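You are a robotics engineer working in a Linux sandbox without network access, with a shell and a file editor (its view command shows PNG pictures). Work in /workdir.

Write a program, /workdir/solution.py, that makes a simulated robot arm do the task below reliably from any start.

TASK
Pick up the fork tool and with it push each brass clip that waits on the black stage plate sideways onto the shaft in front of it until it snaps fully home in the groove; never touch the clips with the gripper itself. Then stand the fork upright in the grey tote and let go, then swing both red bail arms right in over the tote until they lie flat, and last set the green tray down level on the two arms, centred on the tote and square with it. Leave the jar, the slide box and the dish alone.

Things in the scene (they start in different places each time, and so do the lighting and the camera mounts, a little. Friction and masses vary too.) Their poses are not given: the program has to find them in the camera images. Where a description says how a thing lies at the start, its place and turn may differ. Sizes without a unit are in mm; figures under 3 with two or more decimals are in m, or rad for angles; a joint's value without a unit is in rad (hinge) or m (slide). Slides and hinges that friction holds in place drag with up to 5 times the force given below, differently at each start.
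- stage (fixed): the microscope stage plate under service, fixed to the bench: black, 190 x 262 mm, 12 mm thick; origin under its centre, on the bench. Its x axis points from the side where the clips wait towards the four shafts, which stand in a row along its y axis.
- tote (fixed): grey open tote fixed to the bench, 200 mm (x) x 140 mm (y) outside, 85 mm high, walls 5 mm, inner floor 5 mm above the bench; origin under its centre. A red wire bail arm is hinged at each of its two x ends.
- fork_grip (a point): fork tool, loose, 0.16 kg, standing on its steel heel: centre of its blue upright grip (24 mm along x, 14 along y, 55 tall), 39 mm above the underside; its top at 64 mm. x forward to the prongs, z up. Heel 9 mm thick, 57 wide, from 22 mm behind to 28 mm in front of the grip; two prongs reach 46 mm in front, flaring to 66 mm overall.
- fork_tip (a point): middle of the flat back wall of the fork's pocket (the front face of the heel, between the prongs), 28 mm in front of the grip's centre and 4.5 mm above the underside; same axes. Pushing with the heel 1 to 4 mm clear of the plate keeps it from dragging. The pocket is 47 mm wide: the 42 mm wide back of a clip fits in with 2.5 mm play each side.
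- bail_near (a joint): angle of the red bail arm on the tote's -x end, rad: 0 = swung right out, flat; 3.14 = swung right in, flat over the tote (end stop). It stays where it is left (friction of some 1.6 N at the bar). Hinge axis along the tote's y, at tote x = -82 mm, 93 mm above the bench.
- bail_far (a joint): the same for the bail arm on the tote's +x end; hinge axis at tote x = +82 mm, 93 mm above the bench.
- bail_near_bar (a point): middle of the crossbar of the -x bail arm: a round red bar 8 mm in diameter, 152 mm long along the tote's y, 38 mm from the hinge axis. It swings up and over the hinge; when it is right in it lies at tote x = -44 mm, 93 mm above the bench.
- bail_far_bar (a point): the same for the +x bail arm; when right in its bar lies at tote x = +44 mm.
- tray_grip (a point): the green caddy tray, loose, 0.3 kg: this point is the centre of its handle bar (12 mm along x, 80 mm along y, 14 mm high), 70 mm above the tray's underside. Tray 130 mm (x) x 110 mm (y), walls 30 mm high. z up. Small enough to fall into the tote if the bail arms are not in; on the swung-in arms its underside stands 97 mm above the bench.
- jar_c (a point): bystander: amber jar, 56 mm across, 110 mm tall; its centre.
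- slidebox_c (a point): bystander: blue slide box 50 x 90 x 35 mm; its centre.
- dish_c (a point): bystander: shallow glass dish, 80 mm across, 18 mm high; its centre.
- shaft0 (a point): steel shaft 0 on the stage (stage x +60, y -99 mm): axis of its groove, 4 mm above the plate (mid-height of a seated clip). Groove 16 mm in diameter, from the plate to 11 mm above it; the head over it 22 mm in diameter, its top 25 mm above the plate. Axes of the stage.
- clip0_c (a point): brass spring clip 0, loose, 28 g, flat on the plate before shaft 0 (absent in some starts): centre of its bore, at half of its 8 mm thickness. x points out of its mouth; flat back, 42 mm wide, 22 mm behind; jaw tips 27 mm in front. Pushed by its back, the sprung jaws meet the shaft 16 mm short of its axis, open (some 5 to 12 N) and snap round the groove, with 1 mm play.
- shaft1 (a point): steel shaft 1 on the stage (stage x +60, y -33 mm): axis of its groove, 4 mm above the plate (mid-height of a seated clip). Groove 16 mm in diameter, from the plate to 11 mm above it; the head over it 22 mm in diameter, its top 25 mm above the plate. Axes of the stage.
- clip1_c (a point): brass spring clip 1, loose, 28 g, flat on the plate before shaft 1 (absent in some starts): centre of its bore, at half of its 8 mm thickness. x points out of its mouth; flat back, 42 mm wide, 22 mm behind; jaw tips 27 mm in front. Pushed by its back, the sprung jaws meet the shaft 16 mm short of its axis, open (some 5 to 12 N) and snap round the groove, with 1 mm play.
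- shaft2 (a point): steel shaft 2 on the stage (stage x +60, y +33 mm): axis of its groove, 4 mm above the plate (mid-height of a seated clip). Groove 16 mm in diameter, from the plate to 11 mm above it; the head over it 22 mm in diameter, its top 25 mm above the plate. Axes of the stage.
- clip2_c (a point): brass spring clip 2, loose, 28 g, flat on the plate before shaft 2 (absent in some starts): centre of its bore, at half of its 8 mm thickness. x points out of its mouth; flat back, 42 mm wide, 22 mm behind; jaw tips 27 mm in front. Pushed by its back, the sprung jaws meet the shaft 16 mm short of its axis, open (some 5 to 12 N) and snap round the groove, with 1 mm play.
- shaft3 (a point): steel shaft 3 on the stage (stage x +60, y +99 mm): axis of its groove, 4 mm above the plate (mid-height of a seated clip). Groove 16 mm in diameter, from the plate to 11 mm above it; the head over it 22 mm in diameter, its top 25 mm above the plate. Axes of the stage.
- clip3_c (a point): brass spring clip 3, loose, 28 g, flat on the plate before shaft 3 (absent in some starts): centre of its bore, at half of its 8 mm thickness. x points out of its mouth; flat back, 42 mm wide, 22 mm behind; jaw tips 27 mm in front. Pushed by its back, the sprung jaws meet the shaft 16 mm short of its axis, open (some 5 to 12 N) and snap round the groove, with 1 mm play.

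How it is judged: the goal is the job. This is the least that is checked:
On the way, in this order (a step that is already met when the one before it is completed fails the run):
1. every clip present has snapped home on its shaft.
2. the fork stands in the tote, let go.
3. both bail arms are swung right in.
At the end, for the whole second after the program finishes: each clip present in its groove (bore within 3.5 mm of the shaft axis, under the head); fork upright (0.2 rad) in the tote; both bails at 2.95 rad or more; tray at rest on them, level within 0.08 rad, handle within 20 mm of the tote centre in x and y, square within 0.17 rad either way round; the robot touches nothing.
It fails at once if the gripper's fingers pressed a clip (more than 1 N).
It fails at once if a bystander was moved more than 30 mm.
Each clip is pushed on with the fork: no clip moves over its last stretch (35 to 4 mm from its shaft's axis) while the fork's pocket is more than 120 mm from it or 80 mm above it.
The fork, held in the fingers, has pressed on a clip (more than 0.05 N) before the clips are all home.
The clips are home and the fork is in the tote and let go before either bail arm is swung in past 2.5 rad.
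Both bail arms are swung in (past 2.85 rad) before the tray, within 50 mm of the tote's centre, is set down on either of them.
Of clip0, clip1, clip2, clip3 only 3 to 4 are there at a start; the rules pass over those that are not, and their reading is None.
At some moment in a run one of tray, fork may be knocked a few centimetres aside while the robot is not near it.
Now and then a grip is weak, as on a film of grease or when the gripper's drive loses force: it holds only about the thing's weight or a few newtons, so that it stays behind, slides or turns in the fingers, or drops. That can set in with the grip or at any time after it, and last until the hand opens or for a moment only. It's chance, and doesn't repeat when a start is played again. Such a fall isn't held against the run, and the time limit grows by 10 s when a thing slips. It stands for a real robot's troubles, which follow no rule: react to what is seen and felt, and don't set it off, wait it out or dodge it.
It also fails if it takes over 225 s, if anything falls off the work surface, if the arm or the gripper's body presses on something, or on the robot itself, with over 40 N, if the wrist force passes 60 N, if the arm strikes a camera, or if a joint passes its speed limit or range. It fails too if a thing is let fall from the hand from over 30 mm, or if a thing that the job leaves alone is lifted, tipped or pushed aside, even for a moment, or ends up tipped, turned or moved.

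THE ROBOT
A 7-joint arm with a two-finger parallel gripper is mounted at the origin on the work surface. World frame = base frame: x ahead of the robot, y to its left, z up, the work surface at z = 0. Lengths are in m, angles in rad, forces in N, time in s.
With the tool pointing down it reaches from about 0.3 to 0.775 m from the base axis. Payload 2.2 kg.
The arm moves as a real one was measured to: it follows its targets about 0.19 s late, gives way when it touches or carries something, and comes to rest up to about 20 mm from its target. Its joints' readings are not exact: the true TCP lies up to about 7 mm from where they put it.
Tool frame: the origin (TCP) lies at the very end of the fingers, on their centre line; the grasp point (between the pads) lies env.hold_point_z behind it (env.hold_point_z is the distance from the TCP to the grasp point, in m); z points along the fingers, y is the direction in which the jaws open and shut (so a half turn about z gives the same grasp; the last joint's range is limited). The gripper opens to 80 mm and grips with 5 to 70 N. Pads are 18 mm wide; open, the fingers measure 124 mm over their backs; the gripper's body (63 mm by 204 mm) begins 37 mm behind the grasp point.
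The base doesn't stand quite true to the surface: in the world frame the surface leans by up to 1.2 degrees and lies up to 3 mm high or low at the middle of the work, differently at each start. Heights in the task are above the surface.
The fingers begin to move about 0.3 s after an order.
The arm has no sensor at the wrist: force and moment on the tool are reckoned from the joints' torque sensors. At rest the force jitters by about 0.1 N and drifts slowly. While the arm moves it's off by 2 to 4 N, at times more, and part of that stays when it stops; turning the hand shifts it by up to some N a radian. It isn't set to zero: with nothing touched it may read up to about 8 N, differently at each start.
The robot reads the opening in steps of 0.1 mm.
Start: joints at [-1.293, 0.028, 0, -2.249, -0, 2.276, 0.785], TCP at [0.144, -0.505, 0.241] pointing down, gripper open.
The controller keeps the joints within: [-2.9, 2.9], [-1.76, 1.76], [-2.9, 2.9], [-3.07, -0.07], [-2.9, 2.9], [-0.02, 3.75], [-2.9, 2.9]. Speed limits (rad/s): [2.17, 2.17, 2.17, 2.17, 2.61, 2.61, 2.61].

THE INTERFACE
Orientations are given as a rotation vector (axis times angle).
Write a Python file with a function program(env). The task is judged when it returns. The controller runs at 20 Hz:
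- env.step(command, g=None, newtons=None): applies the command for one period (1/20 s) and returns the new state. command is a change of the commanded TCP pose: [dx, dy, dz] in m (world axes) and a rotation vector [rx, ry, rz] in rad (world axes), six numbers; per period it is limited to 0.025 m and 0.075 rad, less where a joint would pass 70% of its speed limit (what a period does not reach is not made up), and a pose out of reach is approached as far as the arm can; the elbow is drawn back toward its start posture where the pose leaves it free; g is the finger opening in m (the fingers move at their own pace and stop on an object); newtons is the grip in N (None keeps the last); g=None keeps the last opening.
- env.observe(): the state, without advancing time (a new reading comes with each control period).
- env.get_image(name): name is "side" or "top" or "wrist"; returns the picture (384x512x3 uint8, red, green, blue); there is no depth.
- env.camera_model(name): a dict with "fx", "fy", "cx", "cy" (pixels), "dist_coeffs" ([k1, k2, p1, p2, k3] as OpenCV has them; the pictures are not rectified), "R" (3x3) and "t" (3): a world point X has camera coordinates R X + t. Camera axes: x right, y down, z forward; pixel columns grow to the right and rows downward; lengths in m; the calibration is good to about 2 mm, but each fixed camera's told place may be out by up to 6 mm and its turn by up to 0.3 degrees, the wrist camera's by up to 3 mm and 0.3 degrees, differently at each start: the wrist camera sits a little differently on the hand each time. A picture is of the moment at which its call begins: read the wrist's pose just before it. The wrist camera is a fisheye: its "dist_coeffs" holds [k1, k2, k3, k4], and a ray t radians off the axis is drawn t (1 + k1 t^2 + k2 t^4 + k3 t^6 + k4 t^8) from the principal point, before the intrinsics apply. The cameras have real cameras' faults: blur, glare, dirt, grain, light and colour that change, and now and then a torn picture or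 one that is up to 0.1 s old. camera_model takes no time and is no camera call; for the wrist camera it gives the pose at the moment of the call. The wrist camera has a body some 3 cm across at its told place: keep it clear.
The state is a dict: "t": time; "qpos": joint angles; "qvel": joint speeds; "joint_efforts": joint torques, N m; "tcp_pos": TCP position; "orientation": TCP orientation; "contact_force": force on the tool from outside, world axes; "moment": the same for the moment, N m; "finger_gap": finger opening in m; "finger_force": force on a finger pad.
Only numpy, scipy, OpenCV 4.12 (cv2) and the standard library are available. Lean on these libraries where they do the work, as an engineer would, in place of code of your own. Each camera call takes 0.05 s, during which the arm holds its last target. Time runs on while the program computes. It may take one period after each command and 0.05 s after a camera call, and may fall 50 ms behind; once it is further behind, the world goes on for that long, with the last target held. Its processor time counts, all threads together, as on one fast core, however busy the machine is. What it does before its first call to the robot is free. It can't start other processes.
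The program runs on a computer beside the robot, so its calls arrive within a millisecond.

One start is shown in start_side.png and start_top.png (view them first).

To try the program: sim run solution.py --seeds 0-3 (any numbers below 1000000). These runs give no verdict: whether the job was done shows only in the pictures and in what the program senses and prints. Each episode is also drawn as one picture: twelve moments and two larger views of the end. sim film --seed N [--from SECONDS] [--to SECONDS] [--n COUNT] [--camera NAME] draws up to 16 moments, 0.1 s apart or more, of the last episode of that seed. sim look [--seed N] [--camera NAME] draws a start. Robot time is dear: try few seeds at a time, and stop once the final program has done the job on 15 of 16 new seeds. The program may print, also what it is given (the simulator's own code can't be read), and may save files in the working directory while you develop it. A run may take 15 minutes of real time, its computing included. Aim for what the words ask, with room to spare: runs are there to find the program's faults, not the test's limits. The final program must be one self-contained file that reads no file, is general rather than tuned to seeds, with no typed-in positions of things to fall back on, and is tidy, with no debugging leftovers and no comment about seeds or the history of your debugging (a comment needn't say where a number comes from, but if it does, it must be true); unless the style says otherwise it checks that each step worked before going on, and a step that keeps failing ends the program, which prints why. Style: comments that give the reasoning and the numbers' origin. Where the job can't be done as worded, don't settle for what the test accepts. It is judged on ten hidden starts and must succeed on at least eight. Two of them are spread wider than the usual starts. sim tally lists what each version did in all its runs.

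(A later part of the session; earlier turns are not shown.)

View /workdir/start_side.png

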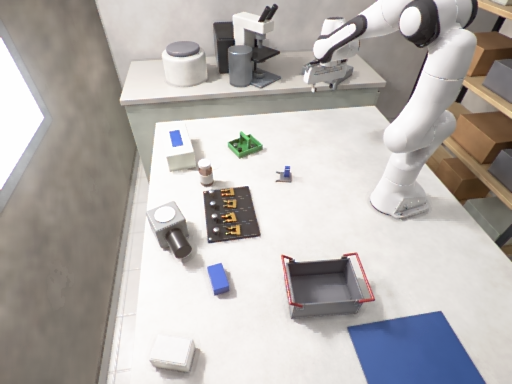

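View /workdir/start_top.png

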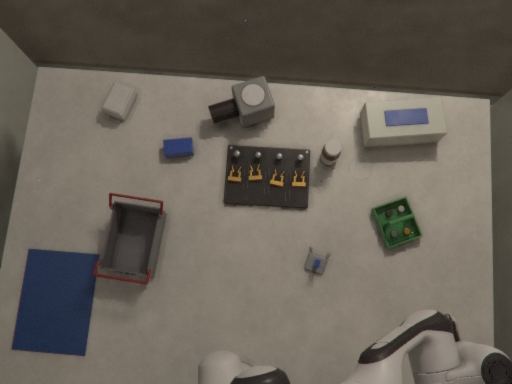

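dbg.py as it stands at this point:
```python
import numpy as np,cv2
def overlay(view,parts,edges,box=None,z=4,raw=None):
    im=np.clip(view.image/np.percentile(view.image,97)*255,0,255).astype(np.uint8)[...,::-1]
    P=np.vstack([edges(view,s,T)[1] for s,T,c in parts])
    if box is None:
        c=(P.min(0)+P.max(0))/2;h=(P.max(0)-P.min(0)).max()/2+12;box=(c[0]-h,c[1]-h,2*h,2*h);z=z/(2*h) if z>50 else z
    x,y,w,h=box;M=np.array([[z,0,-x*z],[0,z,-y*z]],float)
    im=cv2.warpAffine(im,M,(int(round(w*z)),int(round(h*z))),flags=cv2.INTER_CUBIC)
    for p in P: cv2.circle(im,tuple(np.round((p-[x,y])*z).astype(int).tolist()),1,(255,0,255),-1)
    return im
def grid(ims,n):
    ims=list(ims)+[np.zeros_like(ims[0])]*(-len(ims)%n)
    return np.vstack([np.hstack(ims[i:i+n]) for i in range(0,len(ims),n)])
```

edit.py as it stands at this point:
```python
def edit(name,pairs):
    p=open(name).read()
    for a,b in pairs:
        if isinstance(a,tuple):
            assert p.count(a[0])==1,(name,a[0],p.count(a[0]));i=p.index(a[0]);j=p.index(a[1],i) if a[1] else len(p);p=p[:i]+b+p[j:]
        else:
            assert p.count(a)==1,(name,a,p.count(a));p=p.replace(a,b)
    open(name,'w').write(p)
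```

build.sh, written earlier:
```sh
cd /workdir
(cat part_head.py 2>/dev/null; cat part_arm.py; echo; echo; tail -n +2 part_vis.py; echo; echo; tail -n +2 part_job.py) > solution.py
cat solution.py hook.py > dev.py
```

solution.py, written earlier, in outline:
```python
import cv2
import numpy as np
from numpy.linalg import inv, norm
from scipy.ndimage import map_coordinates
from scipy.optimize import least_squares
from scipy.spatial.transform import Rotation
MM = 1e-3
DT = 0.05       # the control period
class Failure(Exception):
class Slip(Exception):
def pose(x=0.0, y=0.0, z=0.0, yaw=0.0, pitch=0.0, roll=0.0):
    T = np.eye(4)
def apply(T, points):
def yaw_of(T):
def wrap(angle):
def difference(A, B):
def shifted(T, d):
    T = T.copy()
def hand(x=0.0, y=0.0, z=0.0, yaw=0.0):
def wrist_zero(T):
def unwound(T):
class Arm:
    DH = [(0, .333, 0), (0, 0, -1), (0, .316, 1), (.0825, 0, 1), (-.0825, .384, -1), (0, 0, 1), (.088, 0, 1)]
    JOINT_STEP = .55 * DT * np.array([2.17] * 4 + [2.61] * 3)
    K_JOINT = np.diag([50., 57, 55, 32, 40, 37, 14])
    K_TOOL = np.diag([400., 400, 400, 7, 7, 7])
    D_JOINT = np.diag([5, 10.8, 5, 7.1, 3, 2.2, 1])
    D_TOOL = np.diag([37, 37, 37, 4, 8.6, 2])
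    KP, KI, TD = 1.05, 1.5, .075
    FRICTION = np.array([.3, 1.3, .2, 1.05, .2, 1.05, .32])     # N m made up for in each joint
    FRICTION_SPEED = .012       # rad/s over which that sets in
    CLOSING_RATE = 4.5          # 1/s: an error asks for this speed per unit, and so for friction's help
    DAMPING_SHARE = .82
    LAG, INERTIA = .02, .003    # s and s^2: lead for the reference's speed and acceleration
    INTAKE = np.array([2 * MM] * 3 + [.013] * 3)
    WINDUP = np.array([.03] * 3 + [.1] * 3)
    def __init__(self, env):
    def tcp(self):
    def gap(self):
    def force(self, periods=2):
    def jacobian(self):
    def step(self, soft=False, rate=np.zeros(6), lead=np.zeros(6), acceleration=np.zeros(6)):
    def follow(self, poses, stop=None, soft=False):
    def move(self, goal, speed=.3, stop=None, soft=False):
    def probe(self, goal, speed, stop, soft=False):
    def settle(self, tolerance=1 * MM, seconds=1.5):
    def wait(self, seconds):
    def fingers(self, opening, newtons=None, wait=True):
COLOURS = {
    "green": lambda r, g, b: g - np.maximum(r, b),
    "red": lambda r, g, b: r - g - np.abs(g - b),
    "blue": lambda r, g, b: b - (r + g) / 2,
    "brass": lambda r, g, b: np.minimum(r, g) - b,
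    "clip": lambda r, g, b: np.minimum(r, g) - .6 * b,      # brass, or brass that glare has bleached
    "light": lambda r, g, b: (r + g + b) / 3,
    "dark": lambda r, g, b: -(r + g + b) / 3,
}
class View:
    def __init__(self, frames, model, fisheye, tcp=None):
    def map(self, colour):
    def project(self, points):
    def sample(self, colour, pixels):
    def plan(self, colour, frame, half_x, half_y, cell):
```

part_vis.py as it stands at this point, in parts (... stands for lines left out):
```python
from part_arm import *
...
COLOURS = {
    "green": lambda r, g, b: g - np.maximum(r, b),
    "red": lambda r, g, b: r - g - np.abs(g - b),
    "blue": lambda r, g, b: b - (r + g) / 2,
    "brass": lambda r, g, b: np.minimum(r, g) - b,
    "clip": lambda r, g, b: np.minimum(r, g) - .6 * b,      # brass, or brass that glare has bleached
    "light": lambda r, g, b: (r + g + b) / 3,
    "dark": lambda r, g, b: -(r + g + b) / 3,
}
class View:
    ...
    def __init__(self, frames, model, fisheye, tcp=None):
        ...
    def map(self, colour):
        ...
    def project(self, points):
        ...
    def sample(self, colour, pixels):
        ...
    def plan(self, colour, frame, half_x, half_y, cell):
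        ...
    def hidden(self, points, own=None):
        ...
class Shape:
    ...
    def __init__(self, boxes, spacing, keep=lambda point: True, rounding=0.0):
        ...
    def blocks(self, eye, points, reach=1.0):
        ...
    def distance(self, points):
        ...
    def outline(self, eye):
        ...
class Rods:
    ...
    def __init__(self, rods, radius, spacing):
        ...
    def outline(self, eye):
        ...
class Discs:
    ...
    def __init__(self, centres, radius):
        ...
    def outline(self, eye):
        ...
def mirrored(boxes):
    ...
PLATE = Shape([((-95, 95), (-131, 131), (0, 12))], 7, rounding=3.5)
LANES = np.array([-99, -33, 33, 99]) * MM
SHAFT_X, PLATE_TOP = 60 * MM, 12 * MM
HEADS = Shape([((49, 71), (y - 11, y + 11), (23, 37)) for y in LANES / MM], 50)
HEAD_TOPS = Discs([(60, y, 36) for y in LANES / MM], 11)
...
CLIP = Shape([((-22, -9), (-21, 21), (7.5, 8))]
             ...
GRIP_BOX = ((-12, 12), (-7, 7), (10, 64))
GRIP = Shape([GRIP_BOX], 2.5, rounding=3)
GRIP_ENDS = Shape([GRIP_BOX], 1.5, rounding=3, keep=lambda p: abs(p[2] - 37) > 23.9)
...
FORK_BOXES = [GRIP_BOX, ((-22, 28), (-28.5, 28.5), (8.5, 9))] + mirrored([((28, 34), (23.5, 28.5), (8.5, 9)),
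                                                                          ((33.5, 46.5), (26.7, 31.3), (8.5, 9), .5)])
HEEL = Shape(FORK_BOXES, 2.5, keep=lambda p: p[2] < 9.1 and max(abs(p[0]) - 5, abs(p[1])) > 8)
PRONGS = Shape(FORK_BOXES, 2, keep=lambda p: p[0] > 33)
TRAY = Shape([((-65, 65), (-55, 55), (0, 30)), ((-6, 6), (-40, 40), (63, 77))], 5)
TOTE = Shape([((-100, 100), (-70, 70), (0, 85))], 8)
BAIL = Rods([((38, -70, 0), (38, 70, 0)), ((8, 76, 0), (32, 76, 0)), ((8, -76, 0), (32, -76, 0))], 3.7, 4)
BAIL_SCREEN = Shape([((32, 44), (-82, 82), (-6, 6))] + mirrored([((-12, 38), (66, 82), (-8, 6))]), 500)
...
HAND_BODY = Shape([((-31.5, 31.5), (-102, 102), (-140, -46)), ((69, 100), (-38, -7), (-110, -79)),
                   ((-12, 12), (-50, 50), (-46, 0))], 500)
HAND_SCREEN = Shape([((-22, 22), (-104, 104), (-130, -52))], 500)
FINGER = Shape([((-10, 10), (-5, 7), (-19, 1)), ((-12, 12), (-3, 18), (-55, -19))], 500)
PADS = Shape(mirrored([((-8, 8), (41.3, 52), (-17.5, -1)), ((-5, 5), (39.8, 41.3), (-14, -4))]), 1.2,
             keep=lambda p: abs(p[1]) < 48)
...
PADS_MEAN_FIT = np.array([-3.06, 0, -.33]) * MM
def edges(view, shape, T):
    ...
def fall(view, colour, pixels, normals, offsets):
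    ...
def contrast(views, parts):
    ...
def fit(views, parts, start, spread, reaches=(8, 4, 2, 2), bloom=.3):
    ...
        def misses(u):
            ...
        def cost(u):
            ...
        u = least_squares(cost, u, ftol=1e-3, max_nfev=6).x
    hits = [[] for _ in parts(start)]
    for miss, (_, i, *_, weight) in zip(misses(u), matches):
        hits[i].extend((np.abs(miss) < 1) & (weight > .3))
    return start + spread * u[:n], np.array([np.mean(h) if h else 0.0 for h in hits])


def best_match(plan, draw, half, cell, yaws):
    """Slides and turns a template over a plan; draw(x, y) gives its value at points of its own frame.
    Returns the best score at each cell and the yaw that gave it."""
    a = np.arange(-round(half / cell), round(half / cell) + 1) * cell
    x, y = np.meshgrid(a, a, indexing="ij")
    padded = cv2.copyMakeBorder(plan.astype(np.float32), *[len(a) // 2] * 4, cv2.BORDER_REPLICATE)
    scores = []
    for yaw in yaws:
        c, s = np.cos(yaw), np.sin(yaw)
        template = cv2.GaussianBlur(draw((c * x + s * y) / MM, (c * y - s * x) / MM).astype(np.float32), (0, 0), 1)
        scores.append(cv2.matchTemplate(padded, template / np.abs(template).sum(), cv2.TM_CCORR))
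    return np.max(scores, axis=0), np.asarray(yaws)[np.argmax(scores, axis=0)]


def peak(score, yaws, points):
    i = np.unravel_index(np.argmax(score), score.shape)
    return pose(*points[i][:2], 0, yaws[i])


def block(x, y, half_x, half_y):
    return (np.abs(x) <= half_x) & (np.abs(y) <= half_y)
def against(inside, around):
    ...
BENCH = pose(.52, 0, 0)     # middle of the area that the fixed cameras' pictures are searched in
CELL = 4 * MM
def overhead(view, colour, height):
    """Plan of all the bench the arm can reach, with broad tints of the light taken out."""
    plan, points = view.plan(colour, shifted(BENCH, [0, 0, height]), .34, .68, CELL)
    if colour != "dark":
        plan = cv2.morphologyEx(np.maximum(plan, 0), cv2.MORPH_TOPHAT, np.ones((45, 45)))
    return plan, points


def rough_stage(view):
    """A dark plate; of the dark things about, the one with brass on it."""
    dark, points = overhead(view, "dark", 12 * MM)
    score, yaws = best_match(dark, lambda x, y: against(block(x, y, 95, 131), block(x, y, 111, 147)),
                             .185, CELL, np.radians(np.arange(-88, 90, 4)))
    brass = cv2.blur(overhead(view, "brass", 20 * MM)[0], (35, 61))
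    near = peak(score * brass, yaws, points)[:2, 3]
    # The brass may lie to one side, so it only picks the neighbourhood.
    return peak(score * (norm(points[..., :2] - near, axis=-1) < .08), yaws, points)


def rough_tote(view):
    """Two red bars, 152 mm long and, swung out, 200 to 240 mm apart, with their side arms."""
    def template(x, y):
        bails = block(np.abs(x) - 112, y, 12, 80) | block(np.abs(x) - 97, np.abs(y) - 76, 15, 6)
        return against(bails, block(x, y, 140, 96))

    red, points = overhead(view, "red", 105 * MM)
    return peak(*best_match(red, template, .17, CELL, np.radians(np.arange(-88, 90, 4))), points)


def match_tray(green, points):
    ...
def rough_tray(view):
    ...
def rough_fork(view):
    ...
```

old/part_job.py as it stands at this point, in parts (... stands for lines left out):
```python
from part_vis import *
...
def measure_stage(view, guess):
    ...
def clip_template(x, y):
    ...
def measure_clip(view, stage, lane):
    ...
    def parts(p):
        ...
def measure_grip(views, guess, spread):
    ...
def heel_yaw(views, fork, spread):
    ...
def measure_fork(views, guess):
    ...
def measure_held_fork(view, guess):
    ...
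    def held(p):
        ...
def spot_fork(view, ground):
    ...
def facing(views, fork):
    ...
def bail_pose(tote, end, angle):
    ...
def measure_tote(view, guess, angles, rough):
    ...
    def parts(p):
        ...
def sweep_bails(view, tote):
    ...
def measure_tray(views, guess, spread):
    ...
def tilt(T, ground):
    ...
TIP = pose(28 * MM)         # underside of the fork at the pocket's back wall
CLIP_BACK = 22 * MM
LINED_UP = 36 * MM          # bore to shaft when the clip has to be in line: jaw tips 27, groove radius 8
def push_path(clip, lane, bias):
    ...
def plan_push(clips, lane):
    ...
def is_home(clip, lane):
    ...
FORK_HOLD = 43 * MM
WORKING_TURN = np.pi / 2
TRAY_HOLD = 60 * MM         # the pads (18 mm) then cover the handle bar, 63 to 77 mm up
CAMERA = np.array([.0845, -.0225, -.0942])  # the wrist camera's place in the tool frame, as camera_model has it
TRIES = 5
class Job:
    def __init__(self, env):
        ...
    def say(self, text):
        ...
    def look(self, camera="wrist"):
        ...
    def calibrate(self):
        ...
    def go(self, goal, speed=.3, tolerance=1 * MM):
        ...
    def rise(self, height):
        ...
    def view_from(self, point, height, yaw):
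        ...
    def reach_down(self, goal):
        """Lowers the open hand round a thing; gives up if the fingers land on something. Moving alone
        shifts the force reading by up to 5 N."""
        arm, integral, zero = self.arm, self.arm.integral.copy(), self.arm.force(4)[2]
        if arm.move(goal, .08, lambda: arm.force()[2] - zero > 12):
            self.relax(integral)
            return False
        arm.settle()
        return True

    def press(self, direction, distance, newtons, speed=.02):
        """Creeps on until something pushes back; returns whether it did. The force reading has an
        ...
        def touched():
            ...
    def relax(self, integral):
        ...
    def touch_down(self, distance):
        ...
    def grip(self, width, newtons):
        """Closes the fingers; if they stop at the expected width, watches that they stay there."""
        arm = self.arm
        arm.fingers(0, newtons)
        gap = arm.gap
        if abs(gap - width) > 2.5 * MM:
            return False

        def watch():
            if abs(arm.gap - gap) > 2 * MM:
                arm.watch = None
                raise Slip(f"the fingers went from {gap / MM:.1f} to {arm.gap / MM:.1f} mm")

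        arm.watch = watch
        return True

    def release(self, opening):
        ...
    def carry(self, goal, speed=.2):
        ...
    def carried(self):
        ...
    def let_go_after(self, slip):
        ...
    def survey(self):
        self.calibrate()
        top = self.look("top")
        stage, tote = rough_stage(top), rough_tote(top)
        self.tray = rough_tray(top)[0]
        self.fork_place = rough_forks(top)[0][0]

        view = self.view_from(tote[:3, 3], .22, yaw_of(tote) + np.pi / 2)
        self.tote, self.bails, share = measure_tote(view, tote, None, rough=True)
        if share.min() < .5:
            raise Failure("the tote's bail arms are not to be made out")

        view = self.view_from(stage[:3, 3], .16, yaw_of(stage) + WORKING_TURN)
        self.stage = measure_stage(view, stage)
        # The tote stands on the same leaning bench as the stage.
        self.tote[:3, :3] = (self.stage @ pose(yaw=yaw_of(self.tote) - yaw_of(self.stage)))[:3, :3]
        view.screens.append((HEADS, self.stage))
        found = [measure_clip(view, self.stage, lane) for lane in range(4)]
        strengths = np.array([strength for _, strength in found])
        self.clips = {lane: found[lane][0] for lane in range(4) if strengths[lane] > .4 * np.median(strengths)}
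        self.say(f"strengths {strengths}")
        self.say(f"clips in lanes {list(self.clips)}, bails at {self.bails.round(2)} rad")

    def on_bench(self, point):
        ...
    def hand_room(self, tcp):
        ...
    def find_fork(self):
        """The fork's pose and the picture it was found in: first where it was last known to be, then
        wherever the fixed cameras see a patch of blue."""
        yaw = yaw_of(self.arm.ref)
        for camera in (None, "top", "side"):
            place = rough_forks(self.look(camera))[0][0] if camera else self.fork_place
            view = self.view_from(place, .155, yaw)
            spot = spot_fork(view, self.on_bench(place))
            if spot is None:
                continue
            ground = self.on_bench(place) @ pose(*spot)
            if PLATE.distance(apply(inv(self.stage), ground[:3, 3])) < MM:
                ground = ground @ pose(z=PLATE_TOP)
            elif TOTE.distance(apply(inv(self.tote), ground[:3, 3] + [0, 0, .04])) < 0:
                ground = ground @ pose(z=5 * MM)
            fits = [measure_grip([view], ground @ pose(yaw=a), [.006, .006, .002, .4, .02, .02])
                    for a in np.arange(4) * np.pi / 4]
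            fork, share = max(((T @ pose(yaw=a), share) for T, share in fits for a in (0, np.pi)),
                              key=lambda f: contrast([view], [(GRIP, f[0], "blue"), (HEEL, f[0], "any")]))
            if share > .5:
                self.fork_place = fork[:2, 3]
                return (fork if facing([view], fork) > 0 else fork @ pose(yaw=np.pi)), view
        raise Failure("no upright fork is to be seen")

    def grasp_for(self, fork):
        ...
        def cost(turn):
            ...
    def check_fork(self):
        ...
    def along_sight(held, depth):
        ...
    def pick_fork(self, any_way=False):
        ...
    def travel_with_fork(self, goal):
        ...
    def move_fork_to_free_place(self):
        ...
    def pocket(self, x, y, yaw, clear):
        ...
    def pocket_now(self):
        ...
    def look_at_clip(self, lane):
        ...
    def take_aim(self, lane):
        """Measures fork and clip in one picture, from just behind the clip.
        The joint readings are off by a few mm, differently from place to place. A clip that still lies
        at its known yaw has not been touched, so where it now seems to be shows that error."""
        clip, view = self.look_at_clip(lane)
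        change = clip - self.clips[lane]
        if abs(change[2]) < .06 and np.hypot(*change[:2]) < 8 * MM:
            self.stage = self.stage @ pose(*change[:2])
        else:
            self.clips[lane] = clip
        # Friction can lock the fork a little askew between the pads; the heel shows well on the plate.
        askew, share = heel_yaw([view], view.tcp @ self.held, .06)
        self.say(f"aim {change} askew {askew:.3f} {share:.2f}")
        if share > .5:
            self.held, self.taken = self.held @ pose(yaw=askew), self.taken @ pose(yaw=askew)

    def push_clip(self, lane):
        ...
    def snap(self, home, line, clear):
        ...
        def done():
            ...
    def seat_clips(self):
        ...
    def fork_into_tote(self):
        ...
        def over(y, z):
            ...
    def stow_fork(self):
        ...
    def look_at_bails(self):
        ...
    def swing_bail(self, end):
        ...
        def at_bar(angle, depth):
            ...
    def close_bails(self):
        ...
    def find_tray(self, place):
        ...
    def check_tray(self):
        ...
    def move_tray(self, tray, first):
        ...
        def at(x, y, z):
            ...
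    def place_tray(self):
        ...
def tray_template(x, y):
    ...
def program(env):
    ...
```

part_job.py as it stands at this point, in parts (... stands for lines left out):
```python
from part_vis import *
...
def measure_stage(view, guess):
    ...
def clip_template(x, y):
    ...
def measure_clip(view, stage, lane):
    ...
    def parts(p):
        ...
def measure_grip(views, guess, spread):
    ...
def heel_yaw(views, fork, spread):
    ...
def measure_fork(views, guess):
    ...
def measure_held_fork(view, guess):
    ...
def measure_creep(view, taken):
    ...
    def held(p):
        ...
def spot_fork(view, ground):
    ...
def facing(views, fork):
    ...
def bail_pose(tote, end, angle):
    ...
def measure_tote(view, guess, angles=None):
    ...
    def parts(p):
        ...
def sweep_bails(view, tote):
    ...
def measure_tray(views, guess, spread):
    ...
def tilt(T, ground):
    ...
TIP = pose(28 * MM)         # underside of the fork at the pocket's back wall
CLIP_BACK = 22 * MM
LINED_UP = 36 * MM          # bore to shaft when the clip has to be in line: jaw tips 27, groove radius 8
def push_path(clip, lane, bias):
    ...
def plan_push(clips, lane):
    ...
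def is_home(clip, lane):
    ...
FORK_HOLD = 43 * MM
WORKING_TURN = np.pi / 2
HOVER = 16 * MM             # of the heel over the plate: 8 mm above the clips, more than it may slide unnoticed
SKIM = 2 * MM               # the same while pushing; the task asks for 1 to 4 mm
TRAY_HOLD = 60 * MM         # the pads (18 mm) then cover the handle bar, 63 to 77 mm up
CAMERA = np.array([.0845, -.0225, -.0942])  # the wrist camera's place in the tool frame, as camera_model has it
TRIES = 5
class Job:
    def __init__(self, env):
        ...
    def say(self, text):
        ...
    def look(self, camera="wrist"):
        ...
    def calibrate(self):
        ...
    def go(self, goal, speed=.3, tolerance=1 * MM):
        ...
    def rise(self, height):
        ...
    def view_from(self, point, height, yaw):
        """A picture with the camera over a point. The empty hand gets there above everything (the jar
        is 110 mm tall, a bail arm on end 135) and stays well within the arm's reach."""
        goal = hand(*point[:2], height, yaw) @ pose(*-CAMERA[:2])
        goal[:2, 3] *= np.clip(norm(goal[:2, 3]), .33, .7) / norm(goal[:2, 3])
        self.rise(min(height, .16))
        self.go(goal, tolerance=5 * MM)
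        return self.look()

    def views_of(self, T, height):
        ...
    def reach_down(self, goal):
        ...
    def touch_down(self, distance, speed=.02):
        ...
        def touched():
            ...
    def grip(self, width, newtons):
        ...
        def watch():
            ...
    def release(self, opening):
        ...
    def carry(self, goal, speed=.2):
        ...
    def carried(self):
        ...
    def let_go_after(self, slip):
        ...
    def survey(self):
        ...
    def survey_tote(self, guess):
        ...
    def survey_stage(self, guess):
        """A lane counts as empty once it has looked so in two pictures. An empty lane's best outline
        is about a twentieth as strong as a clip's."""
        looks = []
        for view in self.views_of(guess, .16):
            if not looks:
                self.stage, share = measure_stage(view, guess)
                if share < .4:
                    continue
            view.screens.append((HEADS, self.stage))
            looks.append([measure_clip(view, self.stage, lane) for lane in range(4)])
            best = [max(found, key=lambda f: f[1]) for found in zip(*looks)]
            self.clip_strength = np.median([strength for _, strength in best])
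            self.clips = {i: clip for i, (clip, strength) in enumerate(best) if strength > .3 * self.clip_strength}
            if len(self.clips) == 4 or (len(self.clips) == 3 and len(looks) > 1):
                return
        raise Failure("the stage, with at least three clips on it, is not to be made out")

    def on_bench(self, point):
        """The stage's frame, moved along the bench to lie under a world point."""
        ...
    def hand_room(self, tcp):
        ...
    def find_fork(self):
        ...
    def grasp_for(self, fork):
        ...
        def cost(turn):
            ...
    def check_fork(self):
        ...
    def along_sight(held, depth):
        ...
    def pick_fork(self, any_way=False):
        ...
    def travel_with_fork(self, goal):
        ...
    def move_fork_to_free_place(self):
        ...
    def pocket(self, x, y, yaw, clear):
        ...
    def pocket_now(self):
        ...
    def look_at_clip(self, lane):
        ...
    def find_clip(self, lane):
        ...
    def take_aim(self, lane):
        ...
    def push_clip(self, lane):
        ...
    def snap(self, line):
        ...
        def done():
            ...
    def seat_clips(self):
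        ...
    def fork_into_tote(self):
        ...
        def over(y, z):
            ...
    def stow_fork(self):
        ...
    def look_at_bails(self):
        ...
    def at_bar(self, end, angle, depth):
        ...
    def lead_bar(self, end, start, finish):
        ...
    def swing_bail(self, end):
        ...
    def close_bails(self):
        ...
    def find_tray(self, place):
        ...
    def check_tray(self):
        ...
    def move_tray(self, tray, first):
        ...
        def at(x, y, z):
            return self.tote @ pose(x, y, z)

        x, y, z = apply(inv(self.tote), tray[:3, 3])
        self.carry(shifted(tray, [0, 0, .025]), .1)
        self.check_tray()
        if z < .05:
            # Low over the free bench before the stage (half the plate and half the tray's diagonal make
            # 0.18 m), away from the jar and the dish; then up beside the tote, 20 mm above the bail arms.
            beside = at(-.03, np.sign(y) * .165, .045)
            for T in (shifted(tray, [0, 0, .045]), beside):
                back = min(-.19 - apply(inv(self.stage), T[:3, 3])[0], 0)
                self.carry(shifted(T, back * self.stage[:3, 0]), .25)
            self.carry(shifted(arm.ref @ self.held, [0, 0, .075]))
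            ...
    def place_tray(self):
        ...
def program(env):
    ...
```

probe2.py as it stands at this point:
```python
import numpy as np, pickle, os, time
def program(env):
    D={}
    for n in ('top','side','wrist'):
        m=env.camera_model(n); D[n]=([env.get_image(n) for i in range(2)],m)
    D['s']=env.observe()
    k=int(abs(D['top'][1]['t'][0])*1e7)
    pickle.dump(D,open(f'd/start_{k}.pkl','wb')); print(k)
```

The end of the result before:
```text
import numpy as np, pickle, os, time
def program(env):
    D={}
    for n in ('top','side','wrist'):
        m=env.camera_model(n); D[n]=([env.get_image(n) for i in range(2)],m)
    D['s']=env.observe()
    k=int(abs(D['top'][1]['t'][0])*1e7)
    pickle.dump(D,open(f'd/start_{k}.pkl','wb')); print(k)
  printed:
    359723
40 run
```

```bash
cd /workdir && cat > t39.py <<'E'
import pickle,glob,solution as S,numpy as np,cv2,sys
from dbg import grid
old=open('old_starts.txt').read().split()
files=[f for f in sorted(glob.glob('d/start_*')) if f not in old]+['d/start_169733.pkl','d/start_541645.pkl']
ims=[];c=.0034
def px(P): return np.c_[(.55-P[:,1])/c,(.85-P[:,0])/c].astype(np.int32)
for n,fn in enumerate(files):
    d=pickle.load(open(fn,'rb'));f,m=d['top'];v=S.View([f[0],f[1],f[0]],m,False)
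    x,y=np.arange(.85,.2,-c),np.arange(.55,-.55,-c)
    P=np.stack(np.broadcast_arrays(x[:,None],y,0.03),-1);p=v.project(P).astype(np.float32)
    im=cv2.remap(v.image,p[...,0],p[...,1],cv2.INTER_LINEAR);im=np.clip(im/np.percentile(im,97)*255,0,255).astype(np.uint8)[...,::-1].copy()
    for T,a,b in ((S.rough_tray(v),.06,.06),(S.rough_stage(v),.095,.131),(S.rough_tote(v),.1,.07)):
        cv2.polylines(im,[px(S.apply(T,[[a,b,0],[a,-b,0],[-a,-b,0],[-a,b,0]]))],True,(255,0,255),1)
    cv2.circle(im,px(S.rough_fork(v)[None])[0].tolist(),9,(0,0,255),1)
    cv2.putText(im,fn[8:-4],(5,185),0,.45,(0,120,255),1);ims.append(im)
cv2.imwrite('m.png',grid(ims,6))
E
python3 t39.py
```

View /workdir/m.png

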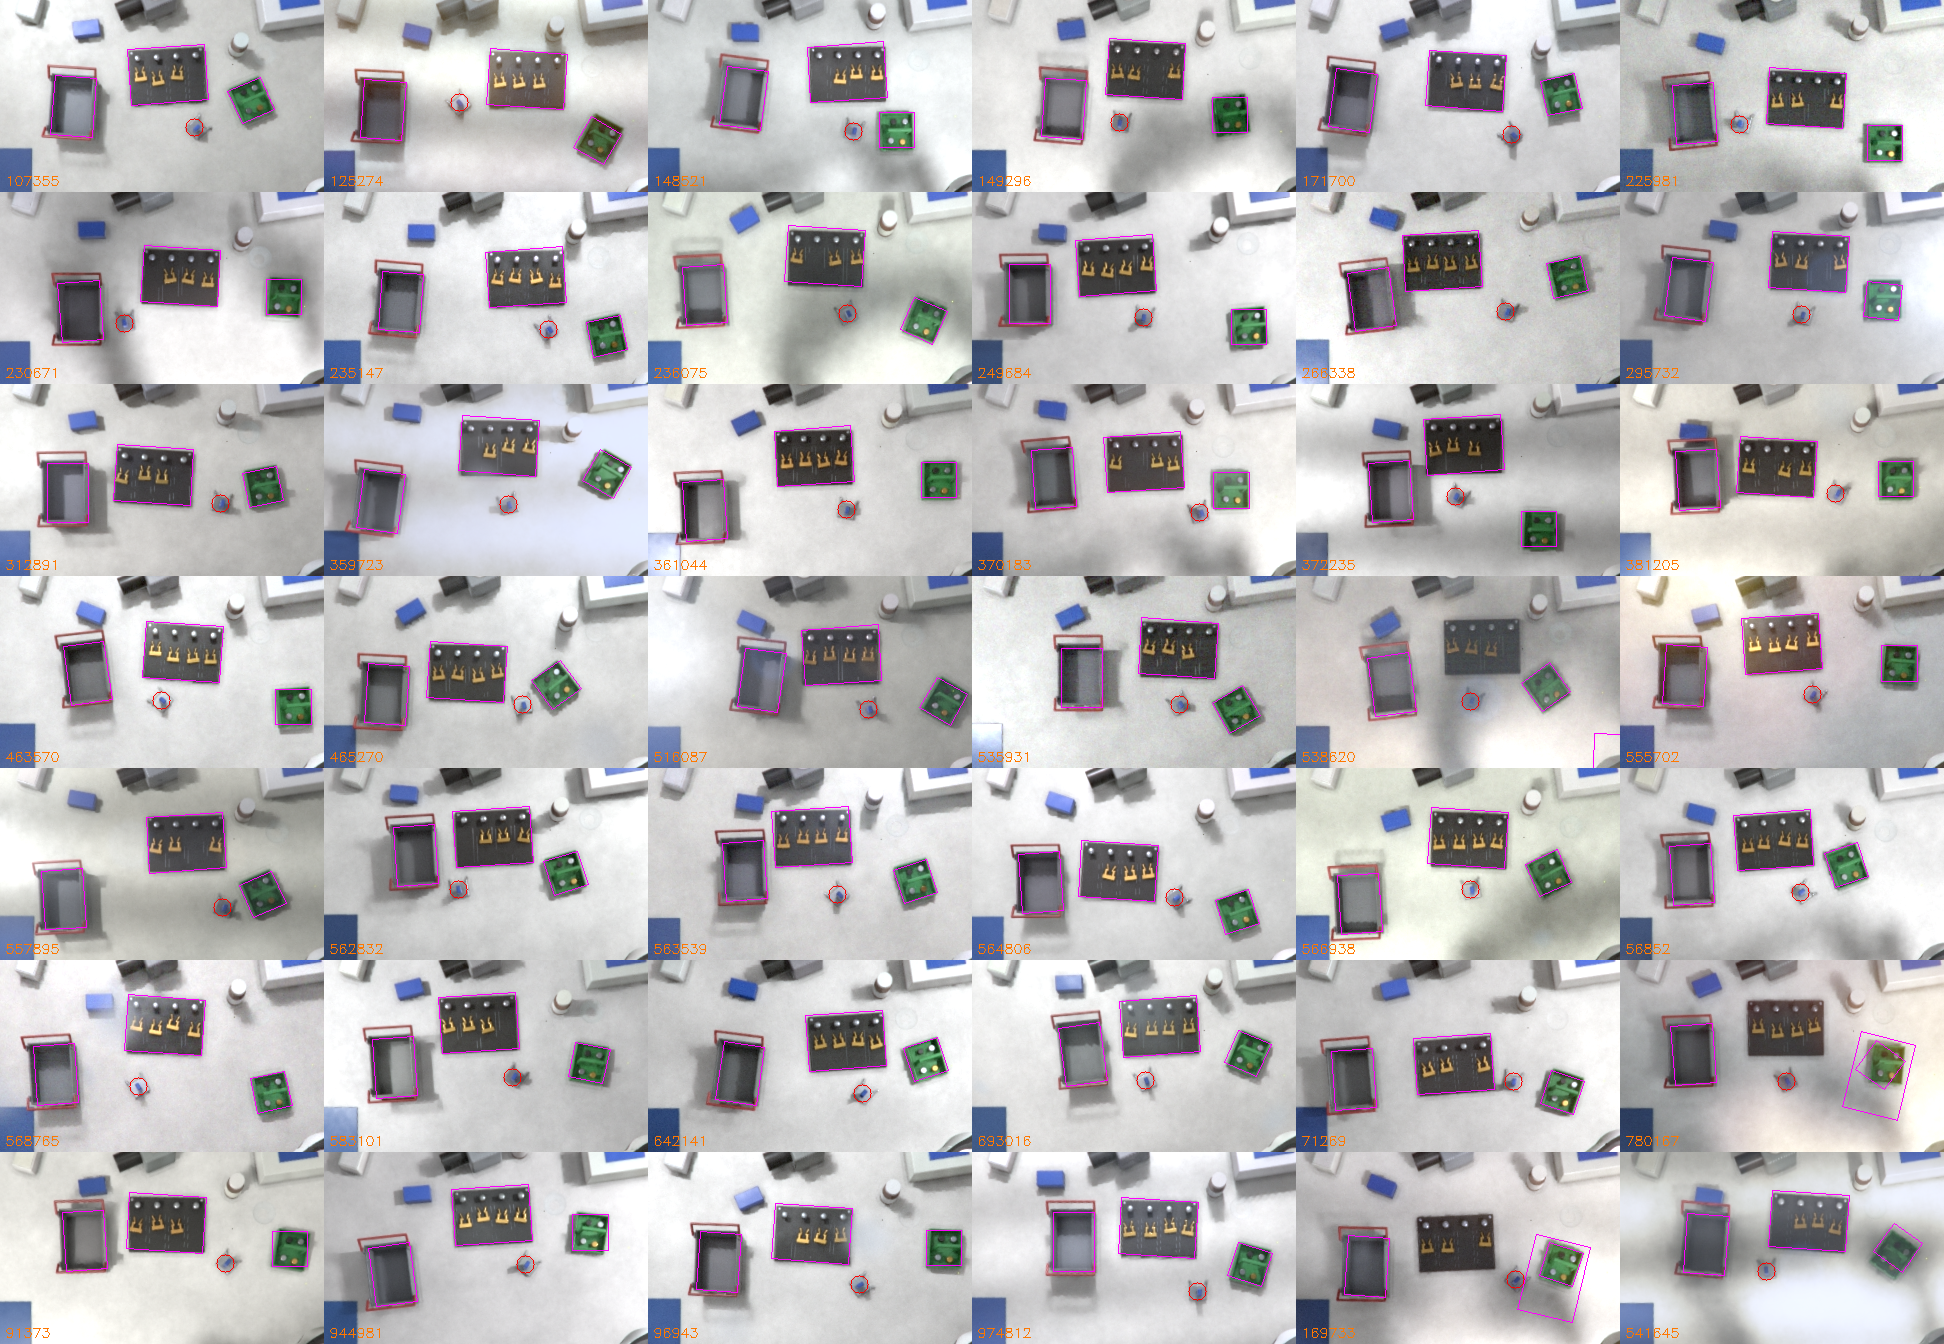

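```bash
cd /workdir && cat > t40.py <<'E'
import os;os.environ['OMP_NUM_THREADS']='1'
import pickle,glob,numpy as np,cv2,sys,time
from solution import *
from multiprocessing import Pool
def one(a):
    fn,cam=a
    d=pickle.load(open(fn,'rb'));f,m=d[cam];v=View([f[0],f[1],f[0]],m,False)
    dark,points=overhead(v,'dark',12*MM);out=[]
    Y=np.radians(np.arange(-88,90,4))
    s1=best_match(dark,lambda x,y:against(block(x,y,95,131),block(x,y,111,147)),.185,CELL,Y)
    ld=-np.log(.1-dark)
    s2=best_match(ld,lambda x,y:against(block(x,y,95,131),block(x,y,111,147)),.185,CELL,Y)
    s3=best_match(ld,lambda x,y:against(block(x,y,95,131)&~block(x,y,79,115),block(x,y,111,147)&~block(x,y,79,115)),.185,CELL,Y)
    s4=best_match(dark,lambda x,y:against(block(x,y,95,131)&~block(x,y,79,115),block(x,y,111,147)&~block(x,y,79,115)),.185,CELL,Y)
    for s,y in (s1,s2,s3,s4):
        T=peak(s,y,points);r=(s*(norm(points[...,:2]-T[:2,3],axis=-1)>.12)).max()/s.max()
        out.append([*T[:2,3],yaw_of(T),r])
    return np.array(out)
if __name__=='__main__':
  files=sorted(glob.glob('d/start_*'))
  with Pool(4) as P:
    for cam in ('top','side'):
        R=np.array(P.map(one,[(f,cam) for f in files]))
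        ok=(abs(R[...,0]-.6)<.1)&(abs(R[...,1]+.03)<.15)&(abs(R[...,2])<.2)
        print(cam,len(files),ok.sum(0),'worst runner-up',np.where(ok,R[...,3],0).max(0).round(2),np.median(R[...,3],0).round(2))
        if cam=='top':top=R
        else: print('side-top',np.percentile(abs(R-top)[:,2,:3],[50,95],axis=0).round(3))
        print(R[ok[:,2],2,:3].min(0),R[ok[:,2],2,:3].max(0))
E
python3 t40.py
```

```text
top 56 [54 54 55 55] worst runner-up [0.94 0.93 0.82 0.78] [0.75 0.66 0.47 0.53]
[ 0.5        -0.152      -0.06981317] [0.648      0.068      0.06981317]
side 56 [50 45 49 50] worst runner-up [0.98 0.84 0.95 0.75] [0.76 0.66 0.59 0.61]
side-top [[0.004 0.008 0.   ]
 [0.12  0.355 1.484]]
[ 0.524      -0.148      -0.06981317] [0.648      0.076      0.06981317]
```

```bash
cd /workdir && python3 - <<'E'
from edit import edit
edit('part_vis.py',[
(('def best_match','def peak'),'''def best_match(plan, draw, half, cell, yaws):
    """Slides and turns a template over a plan; draw(x, y) gives its value at points of its own frame,
    or a list of parts of which the worst match counts. Returns the best score at each cell and its yaw."""
    a = np.arange(-round(half / cell), round(half / cell) + 1) * cell
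    x, y = np.meshgrid(a, a, indexing="ij")
    padded = cv2.copyMakeBorder(plan.astype(np.float32), *[len(a) // 2] * 4, cv2.BORDER_REPLICATE)
    scores = []
    for yaw in yaws:
        c, s = np.cos(yaw), np.sin(yaw)
        parts = np.array(draw((c * x + s * y) / MM, (c * y - s * x) / MM), np.float32, ndmin=3)
        scores.append(np.min([cv2.matchTemplate(padded, cv2.GaussianBlur(part / np.abs(part).sum(), (0, 0), 1),
                                                cv2.TM_CCORR) for part in parts], axis=0))
    return np.max(scores, axis=0), np.asarray(yaws)[np.argmax(scores, axis=0)]


'''),
(('def rough_stage','def rough_tote'),'''def rough_stage(view):
    """A rectangle of the plate's size that is darker than its surroundings along all four sides.
    Brightness counts by its logarithm, so that a plate in the shade scores as well as one in the light."""
    def template(x, y):
        inside = block(x, y, 95, 131)
        sides = [block(x - s * 95, y, 16, 131) for s in (-1, 1)] + [block(x, y - s * 131, 95, 16) for s in (-1, 1)]
        return [against(side & inside, side) for side in sides]

    dark, points = overhead(view, "dark", PLATE_TOP)
    return peak(*best_match(-np.log(.1 - dark), template, .185, CELL, np.radians(np.arange(-88, 90, 4))), points)


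''')])
E
sh build.sh; cat > t41.py <<'E'
import os;os.environ['OMP_NUM_THREADS']='1'
import pickle,glob,numpy as np,cv2,sys,time
import solution as S
from solution import *
from multiprocessing import Pool
cv2.setNumThreads(1)
pk=S.peak;last=[0]
def peak2(s,y,points):
    T=pk(s,y,points);last[0]=(s*(norm(points[...,:2]-T[:2,3],axis=-1)>.15)).max()/s.max();return T
S.peak=peak2
def one(a):
    fn,cam=a
    d=pickle.load(open(fn,'rb'));f,m=d[cam];v=View([f[0],f[1],f[0]],m,False);out=[]
    for g in (rough_stage,rough_tote,rough_tray):
        t=time.process_time();T=g(v);out.append([*T[:2,3],yaw_of(T),last[0],time.process_time()-t])
    return np.array(out)
if __name__=='__main__':
  np.set_printoptions(precision=3,suppress=True)
  files=sorted(glob.glob('d/start_*'))
  with Pool(4) as P:
    for cam in ('top','side'):
        R=np.array(P.map(one,[(f,cam) for f in files]))
        print(cam,'min\n',R.min(0),'\nmax\n',R.max(0),'\nmedian',np.median(R[...,3],0))
        if cam=='top':top=R
        else: print('agree',(norm((R-top)[...,:2],axis=-1)<.04).sum(0))
E
python3 t41.py
```

```text
top min
 [[ 0.492 -0.152 -0.07   0.184  0.33 ]
 [ 0.388  0.164 -0.14   0.449  0.107]
 [ 0.356 -0.456  0.     0.     0.05 ]] 
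max
 [[ 0.648  0.068  0.07   0.597  0.914]
 [ 0.552  0.38   0.14   0.7    0.277]
 [ 0.576 -0.22   1.466  0.149  0.083]] 
median [0.29  0.507 0.027]
side min
 [[ 0.42  -0.148 -1.536  0.205  0.292]
 [ 0.376  0.168 -0.14   0.414  0.092]
 [ 0.352 -0.444  0.     0.     0.045]] 
max
 [[ 0.648  0.356  1.536  0.929  0.63 ]
 [ 0.552  0.384  0.14   0.754  0.179]
 [ 0.588 -0.208  1.257  0.504  0.087]] 
median [0.392 0.525 0.04 ]
agree [50 56 52]
```

```bash
cd /workdir && python3 - <<'E'
from edit import edit
edit('part_job.py',[
(('        top = self.look("top")\n        self.tray, self.fork','        # The tote stands on the same'),'''        top, side = self.look("top"), self.look("side")     # while the arm is still out of the way
        self.tray, self.fork_place = rough_tray(top), rough_fork(top)
        if not any(self.survey_tote(rough_tote(view)) for view in (top, side)):
            raise Failure("the tote's bail arms are not to be made out")
        if not any(self.survey_stage(rough_stage(view)) for view in (top, side)):
            raise Failure("the stage, with at least three clips on it, is not to be made out")
'''),
('''            if share > .5:
                return
        raise Failure("the tote's bail arms are not to be made out")

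    def survey_stage''','''            if share > .5:
                return True
        return False

    def survey_stage'''),
('''                return
        raise Failure("the stage, with at least three clips on it, is not to be made out")

    def on_bench''','''                return True
        return False

    def on_bench'''),
('''                back = min(-.19 - apply(inv(self.stage), T[:3, 3])[0], 0)
                self.carry(shifted(T, back * self.stage[:3, 0]), .25)
''','''                back = min(-.19 - apply(inv(self.stage), T[:3, 3])[0], 0)
                self.carry(shifted(T, max(back, NEAREST - T[0, 3]) * self.stage[:3, 0]), .25)
'''),
('norm(goal[:2, 3]), .33, .7)','norm(goal[:2, 3]), NEAREST, FURTHEST)'),
('TRIES = 5\n','NEAREST, FURTHEST = .33, .7     # from the base axis, for free moves: well within the reach of 0.3 to 0.775\nTRIES = 5\n'),
('''        is 110 mm tall, a bail arm on end 135) and stays well within the arm's reach."""''','''        is 110 mm tall, a bail arm on end 135)."""'''),
])
E
sh build.sh; sim run probe2.py --seeds 200-239 | grep -E "^seed|^    [0-9]" | awk '/^seed/{s=$2} /^    /{print s,$1}' | tr -d : > map.txt; cat > t42.py <<'E'
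import pickle
from solution import *
for l in open('map.txt'):
    s,k=l.split();d=pickle.load(open(f'd/start_{k}.pkl','rb'));f,m=d['top'];v=View([f[0],f[1],f[0]],m,False)
    st,to,tr,fo=rough_stage(v),rough_tote(v),rough_tray(v),rough_fork(v)
    print(s,k,'farbar %.3f nearbar %.3f tray %.3f stagex %.3f fork r %.3f'%(norm(apply(to,[.12,0,0])),norm(apply(to,[-.12,0,0])),norm(tr[:2,3]),st[0,3],norm(fo)),'fork-tote %.3f fork-tray %.3f'%(TOTE.distance(apply(inv(to),[*fo,.04])),norm(fo-tr[:2,3])),'fork',apply(inv(st),[*fo,0])[:2].round(2),'tote',apply(inv(st),to[:3,3])[:2].round(3),'tray',apply(inv(st),tr[:3,3])[:2].round(2))
E
python3 t42.py
```

```text
200 149296 farbar 0.641 nearbar 0.435 tray 0.565 stagex 0.616 fork r 0.435 fork-tote 0.121 fork-tray 0.377 fork [-0.19  0.07] tote [-0.155  0.266] tray [-0.14 -0.3 ]
201 148521 farbar 0.668 nearbar 0.464 tray 0.504 stagex 0.604 fork r 0.430 fork-tote 0.314 fork-tray 0.148 fork [-0.2  -0.02] tote [-0.088  0.352] tray [-0.2  -0.17]
202 266338 farbar 0.677 nearbar 0.457 tray 0.672 stagex 0.620 fork r 0.473 fork-tote 0.376 fork-tray 0.238 fork [-0.18 -0.22] tote [-0.136  0.236] tray [-0.06 -0.43]
203 230671 farbar 0.631 nearbar 0.420 tray 0.644 stagex 0.564 fork r 0.424 fork-tote 0.075 fork-tray 0.551 fork [-0.16  0.19] tote [-0.12  0.34] tray [-0.07 -0.35]
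204 568765 farbar 0.687 nearbar 0.489 tray 0.546 stagex 0.632 fork r 0.428 fork-tote 0.207 fork-tray 0.452 fork [-0.21  0.09] tote [-0.172  0.368] tray [-0.23 -0.36]
205 171700 farbar 0.713 nearbar 0.539 tray 0.635 stagex 0.580 fork r 0.433 fork-tote 0.481 fork-tray 0.216 fork [-0.18 -0.16] tote [-0.099  0.382] tray [-0.03 -0.32]
206 236075 farbar 0.719 nearbar 0.515 tray 0.566 stagex 0.628 fork r 0.454 fork-tote 0.408 fork-tray 0.261 fork [-0.19 -0.07] tote [-0.128  0.412] tray [-0.22 -0.33]
207 563539 farbar 0.660 nearbar 0.435 tray 0.587 stagex 0.620 fork r 0.431 fork-tote 0.240 fork-tray 0.268 fork [-0.2  -0.08] tote [-0.12   0.232] tray [-0.16 -0.35]
208 780167 farbar 0.717 nearbar 0.502 tray 0.596 stagex 0.624 fork r 0.436 fork-tote 0.239 fork-tray 0.325 fork [-0.19 -0.  ] tote [-0.096  0.312] tray [-0.13 -0.32]
209 463570 farbar 0.693 nearbar 0.465 tray 0.603 stagex 0.596 fork r 0.428 fork-tote 0.169 fork-tray 0.449 fork [-0.17  0.06] tote [-0.098  0.318] tray [-0.17 -0.39]
210 235147 farbar 0.658 nearbar 0.463 tray 0.547 stagex 0.560 fork r 0.439 fork-tote 0.435 fork-tray 0.201 fork [-0.18 -0.07] tote [-0.084  0.428] tray [-0.2  -0.27]
211 538620 farbar 0.645 nearbar 0.416 tray 0.559 stagex 0.616 fork r 0.426 fork-tote 0.188 fork-tray 0.260 fork [-0.19  0.04] tote [-0.136  0.308] tray [-0.14 -0.22]
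212 583101 farbar 0.682 nearbar 0.472 tray 0.611 stagex 0.636 fork r 0.461 fork-tote 0.327 fork-tray 0.264 fork [-0.19 -0.11] tote [-0.132  0.29 ] tray [-0.16 -0.37]
213 125274 farbar 0.686 nearbar 0.504 tray 0.532 stagex 0.584 fork r 0.508 fork-tote 0.188 fork-tray 0.485 fork [-0.08  0.23] tote [-0.108  0.492] tray [-0.21 -0.24]
214 944981 farbar 0.644 nearbar 0.433 tray 0.677 stagex 0.632 fork r 0.487 fork-tote 0.383 fork-tray 0.245 fork [-0.17 -0.1 ] tote [-0.176  0.349] tray [-0.08 -0.33]
215 107355 farbar 0.674 nearbar 0.480 tray 0.592 stagex 0.592 fork r 0.431 fork-tote 0.346 fork-tray 0.213 fork [-0.18 -0.08] tote [-0.081  0.326] tray [-0.1  -0.28]
216 372235 farbar 0.648 nearbar 0.425 tray 0.450 stagex 0.648 fork r 0.468 fork-tote 0.148 fork-tray 0.305 fork [-0.18  0.02] tote [-0.164  0.244] tray [-0.29 -0.26]
217 370183 farbar 0.706 nearbar 0.486 tray 0.590 stagex 0.588 fork r 0.469 fork-tote 0.420 fork-tray 0.132 fork [-0.18 -0.18] tote [-0.06   0.312] tray [-0.1  -0.29]
218 557895 farbar 0.625 nearbar 0.431 tray 0.543 stagex 0.596 fork r 0.430 fork-tote 0.467 fork-tray 0.143 fork [-0.22 -0.12] tote [-0.192  0.416] tray [-0.18 -0.26]
219 56852 farbar 0.683 nearbar 0.472 tray 0.565 stagex 0.604 fork r 0.433 fork-tote 0.293 fork-tray 0.181 fork [-0.18 -0.08] tote [-0.096  0.283] tray [-0.1  -0.24]
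220 642141 farbar 0.623 nearbar 0.428 tray 0.647 stagex 0.576 fork r 0.435 fork-tote 0.351 fork-tray 0.245 fork [-0.18 -0.04] tote [-0.087  0.367] tray [-0.08 -0.27]
221 361044 farbar 0.651 nearbar 0.459 tray 0.684 stagex 0.604 fork r 0.442 fork-tote 0.409 fork-tray 0.331 fork [-0.18 -0.11] tote [-0.184  0.368] tray [-0.08 -0.43]
222 555702 farbar 0.716 nearbar 0.516 tray 0.682 stagex 0.624 fork r 0.460 fork-tote 0.370 fork-tray 0.314 fork [-0.18 -0.09] tote [-0.088  0.343] tray [-0.1  -0.39]
223 535931 farbar 0.648 nearbar 0.422 tray 0.527 stagex 0.604 fork r 0.441 fork-tote 0.262 fork-tray 0.193 fork [-0.19 -0.02] tote [-0.123  0.32 ] tray [-0.19 -0.21]
224 564806 farbar 0.664 nearbar 0.459 tray 0.503 stagex 0.500 fork r 0.431 fork-tote 0.381 fork-tray 0.217 fork [-0.08 -0.19] tote [-0.059  0.265] tray [-0.11 -0.41]
225 96943 farbar 0.667 nearbar 0.476 tray 0.695 stagex 0.572 fork r 0.434 fork-tote 0.410 fork-tray 0.314 fork [-0.16 -0.17] tote [-0.118  0.313] tray [-0.02 -0.45]
226 562832 farbar 0.715 nearbar 0.489 tray 0.562 stagex 0.616 fork r 0.446 fork-tote 0.070 fork-tray 0.368 fork [-0.17  0.13] tote [-0.046  0.264] tray [-0.14 -0.24]
227 465270 farbar 0.655 nearbar 0.476 tray 0.537 stagex 0.524 fork r 0.430 fork-tote 0.391 fork-tray 0.134 fork [-0.11 -0.19] tote [-0.076  0.272] tray [-0.04 -0.3 ]
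228 295732 farbar 0.705 nearbar 0.521 tray 0.591 stagex 0.616 fork r 0.437 fork-tote 0.323 fork-tray 0.280 fork [-0.19  0.02] tote [-0.125  0.404] tray [-0.12 -0.26]
229 381205 farbar 0.707 nearbar 0.489 tray 0.655 stagex 0.572 fork r 0.510 fork-tote 0.394 fork-tray 0.211 fork [-0.1 -0.2] tote [-0.048  0.264] tray [-0.04 -0.41]
230 71269 farbar 0.669 nearbar 0.472 tray 0.535 stagex 0.492 fork r 0.475 fork-tote 0.468 fork-tray 0.172 fork [-0.07 -0.2 ] tote [-0.024  0.343] tray [-0.12 -0.36]
231 974812 farbar 0.695 nearbar 0.471 tray 0.613 stagex 0.596 fork r 0.434 fork-tote 0.357 fork-tray 0.202 fork [-0.22 -0.14] tote [-0.052  0.284] tray [-0.13 -0.32]
232 225981 farbar 0.658 nearbar 0.449 tray 0.506 stagex 0.516 fork r 0.452 fork-tote 0.079 fork-tray 0.500 fork [-0.1   0.22] tote [-0.078  0.375] tray [-0.13 -0.28]
233 91373 farbar 0.720 nearbar 0.497 tray 0.679 stagex 0.608 fork r 0.519 fork-tote 0.400 fork-tray 0.225 fork [-0.14 -0.2 ] tote [-0.06   0.276] tray [-0.09 -0.42]
234 566938 farbar 0.611 nearbar 0.420 tray 0.580 stagex 0.608 fork r 0.438 fork-tote 0.308 fork-tray 0.270 fork [-0.17 -0.02] tote [-0.245  0.352] tray [-0.1  -0.28]
235 312891 farbar 0.680 nearbar 0.482 tray 0.607 stagex 0.536 fork r 0.487 fork-tote 0.450 fork-tray 0.155 fork [-0.08 -0.24] tote [-0.076  0.283] tray [-0.01 -0.38]
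236 693016 farbar 0.674 nearbar 0.438 tray 0.658 stagex 0.632 fork r 0.442 fork-tote 0.129 fork-tray 0.360 fork [-0.19  0.05] tote [-0.104  0.26 ] tray [-0.1 -0.3]
237 249684 farbar 0.716 nearbar 0.521 tray 0.554 stagex 0.600 fork r 0.425 fork-tote 0.314 fork-tray 0.361 fork [-0.18 -0.08] tote [-0.076  0.294] tray [-0.24 -0.44]
238 516087 farbar 0.632 nearbar 0.418 tray 0.623 stagex 0.580 fork r 0.444 fork-tote 0.304 fork-tray 0.258 fork [-0.18 -0.1 ] tote [-0.084  0.268] tray [-0.16 -0.35]
239 359723 farbar 0.664 nearbar 0.500 tray 0.682 stagex 0.636 fork r 0.447 fork-tote 0.359 fork-tray 0.352 fork [-0.2  -0.03] tote [-0.184  0.4  ] tray [-0.09 -0.37]
```

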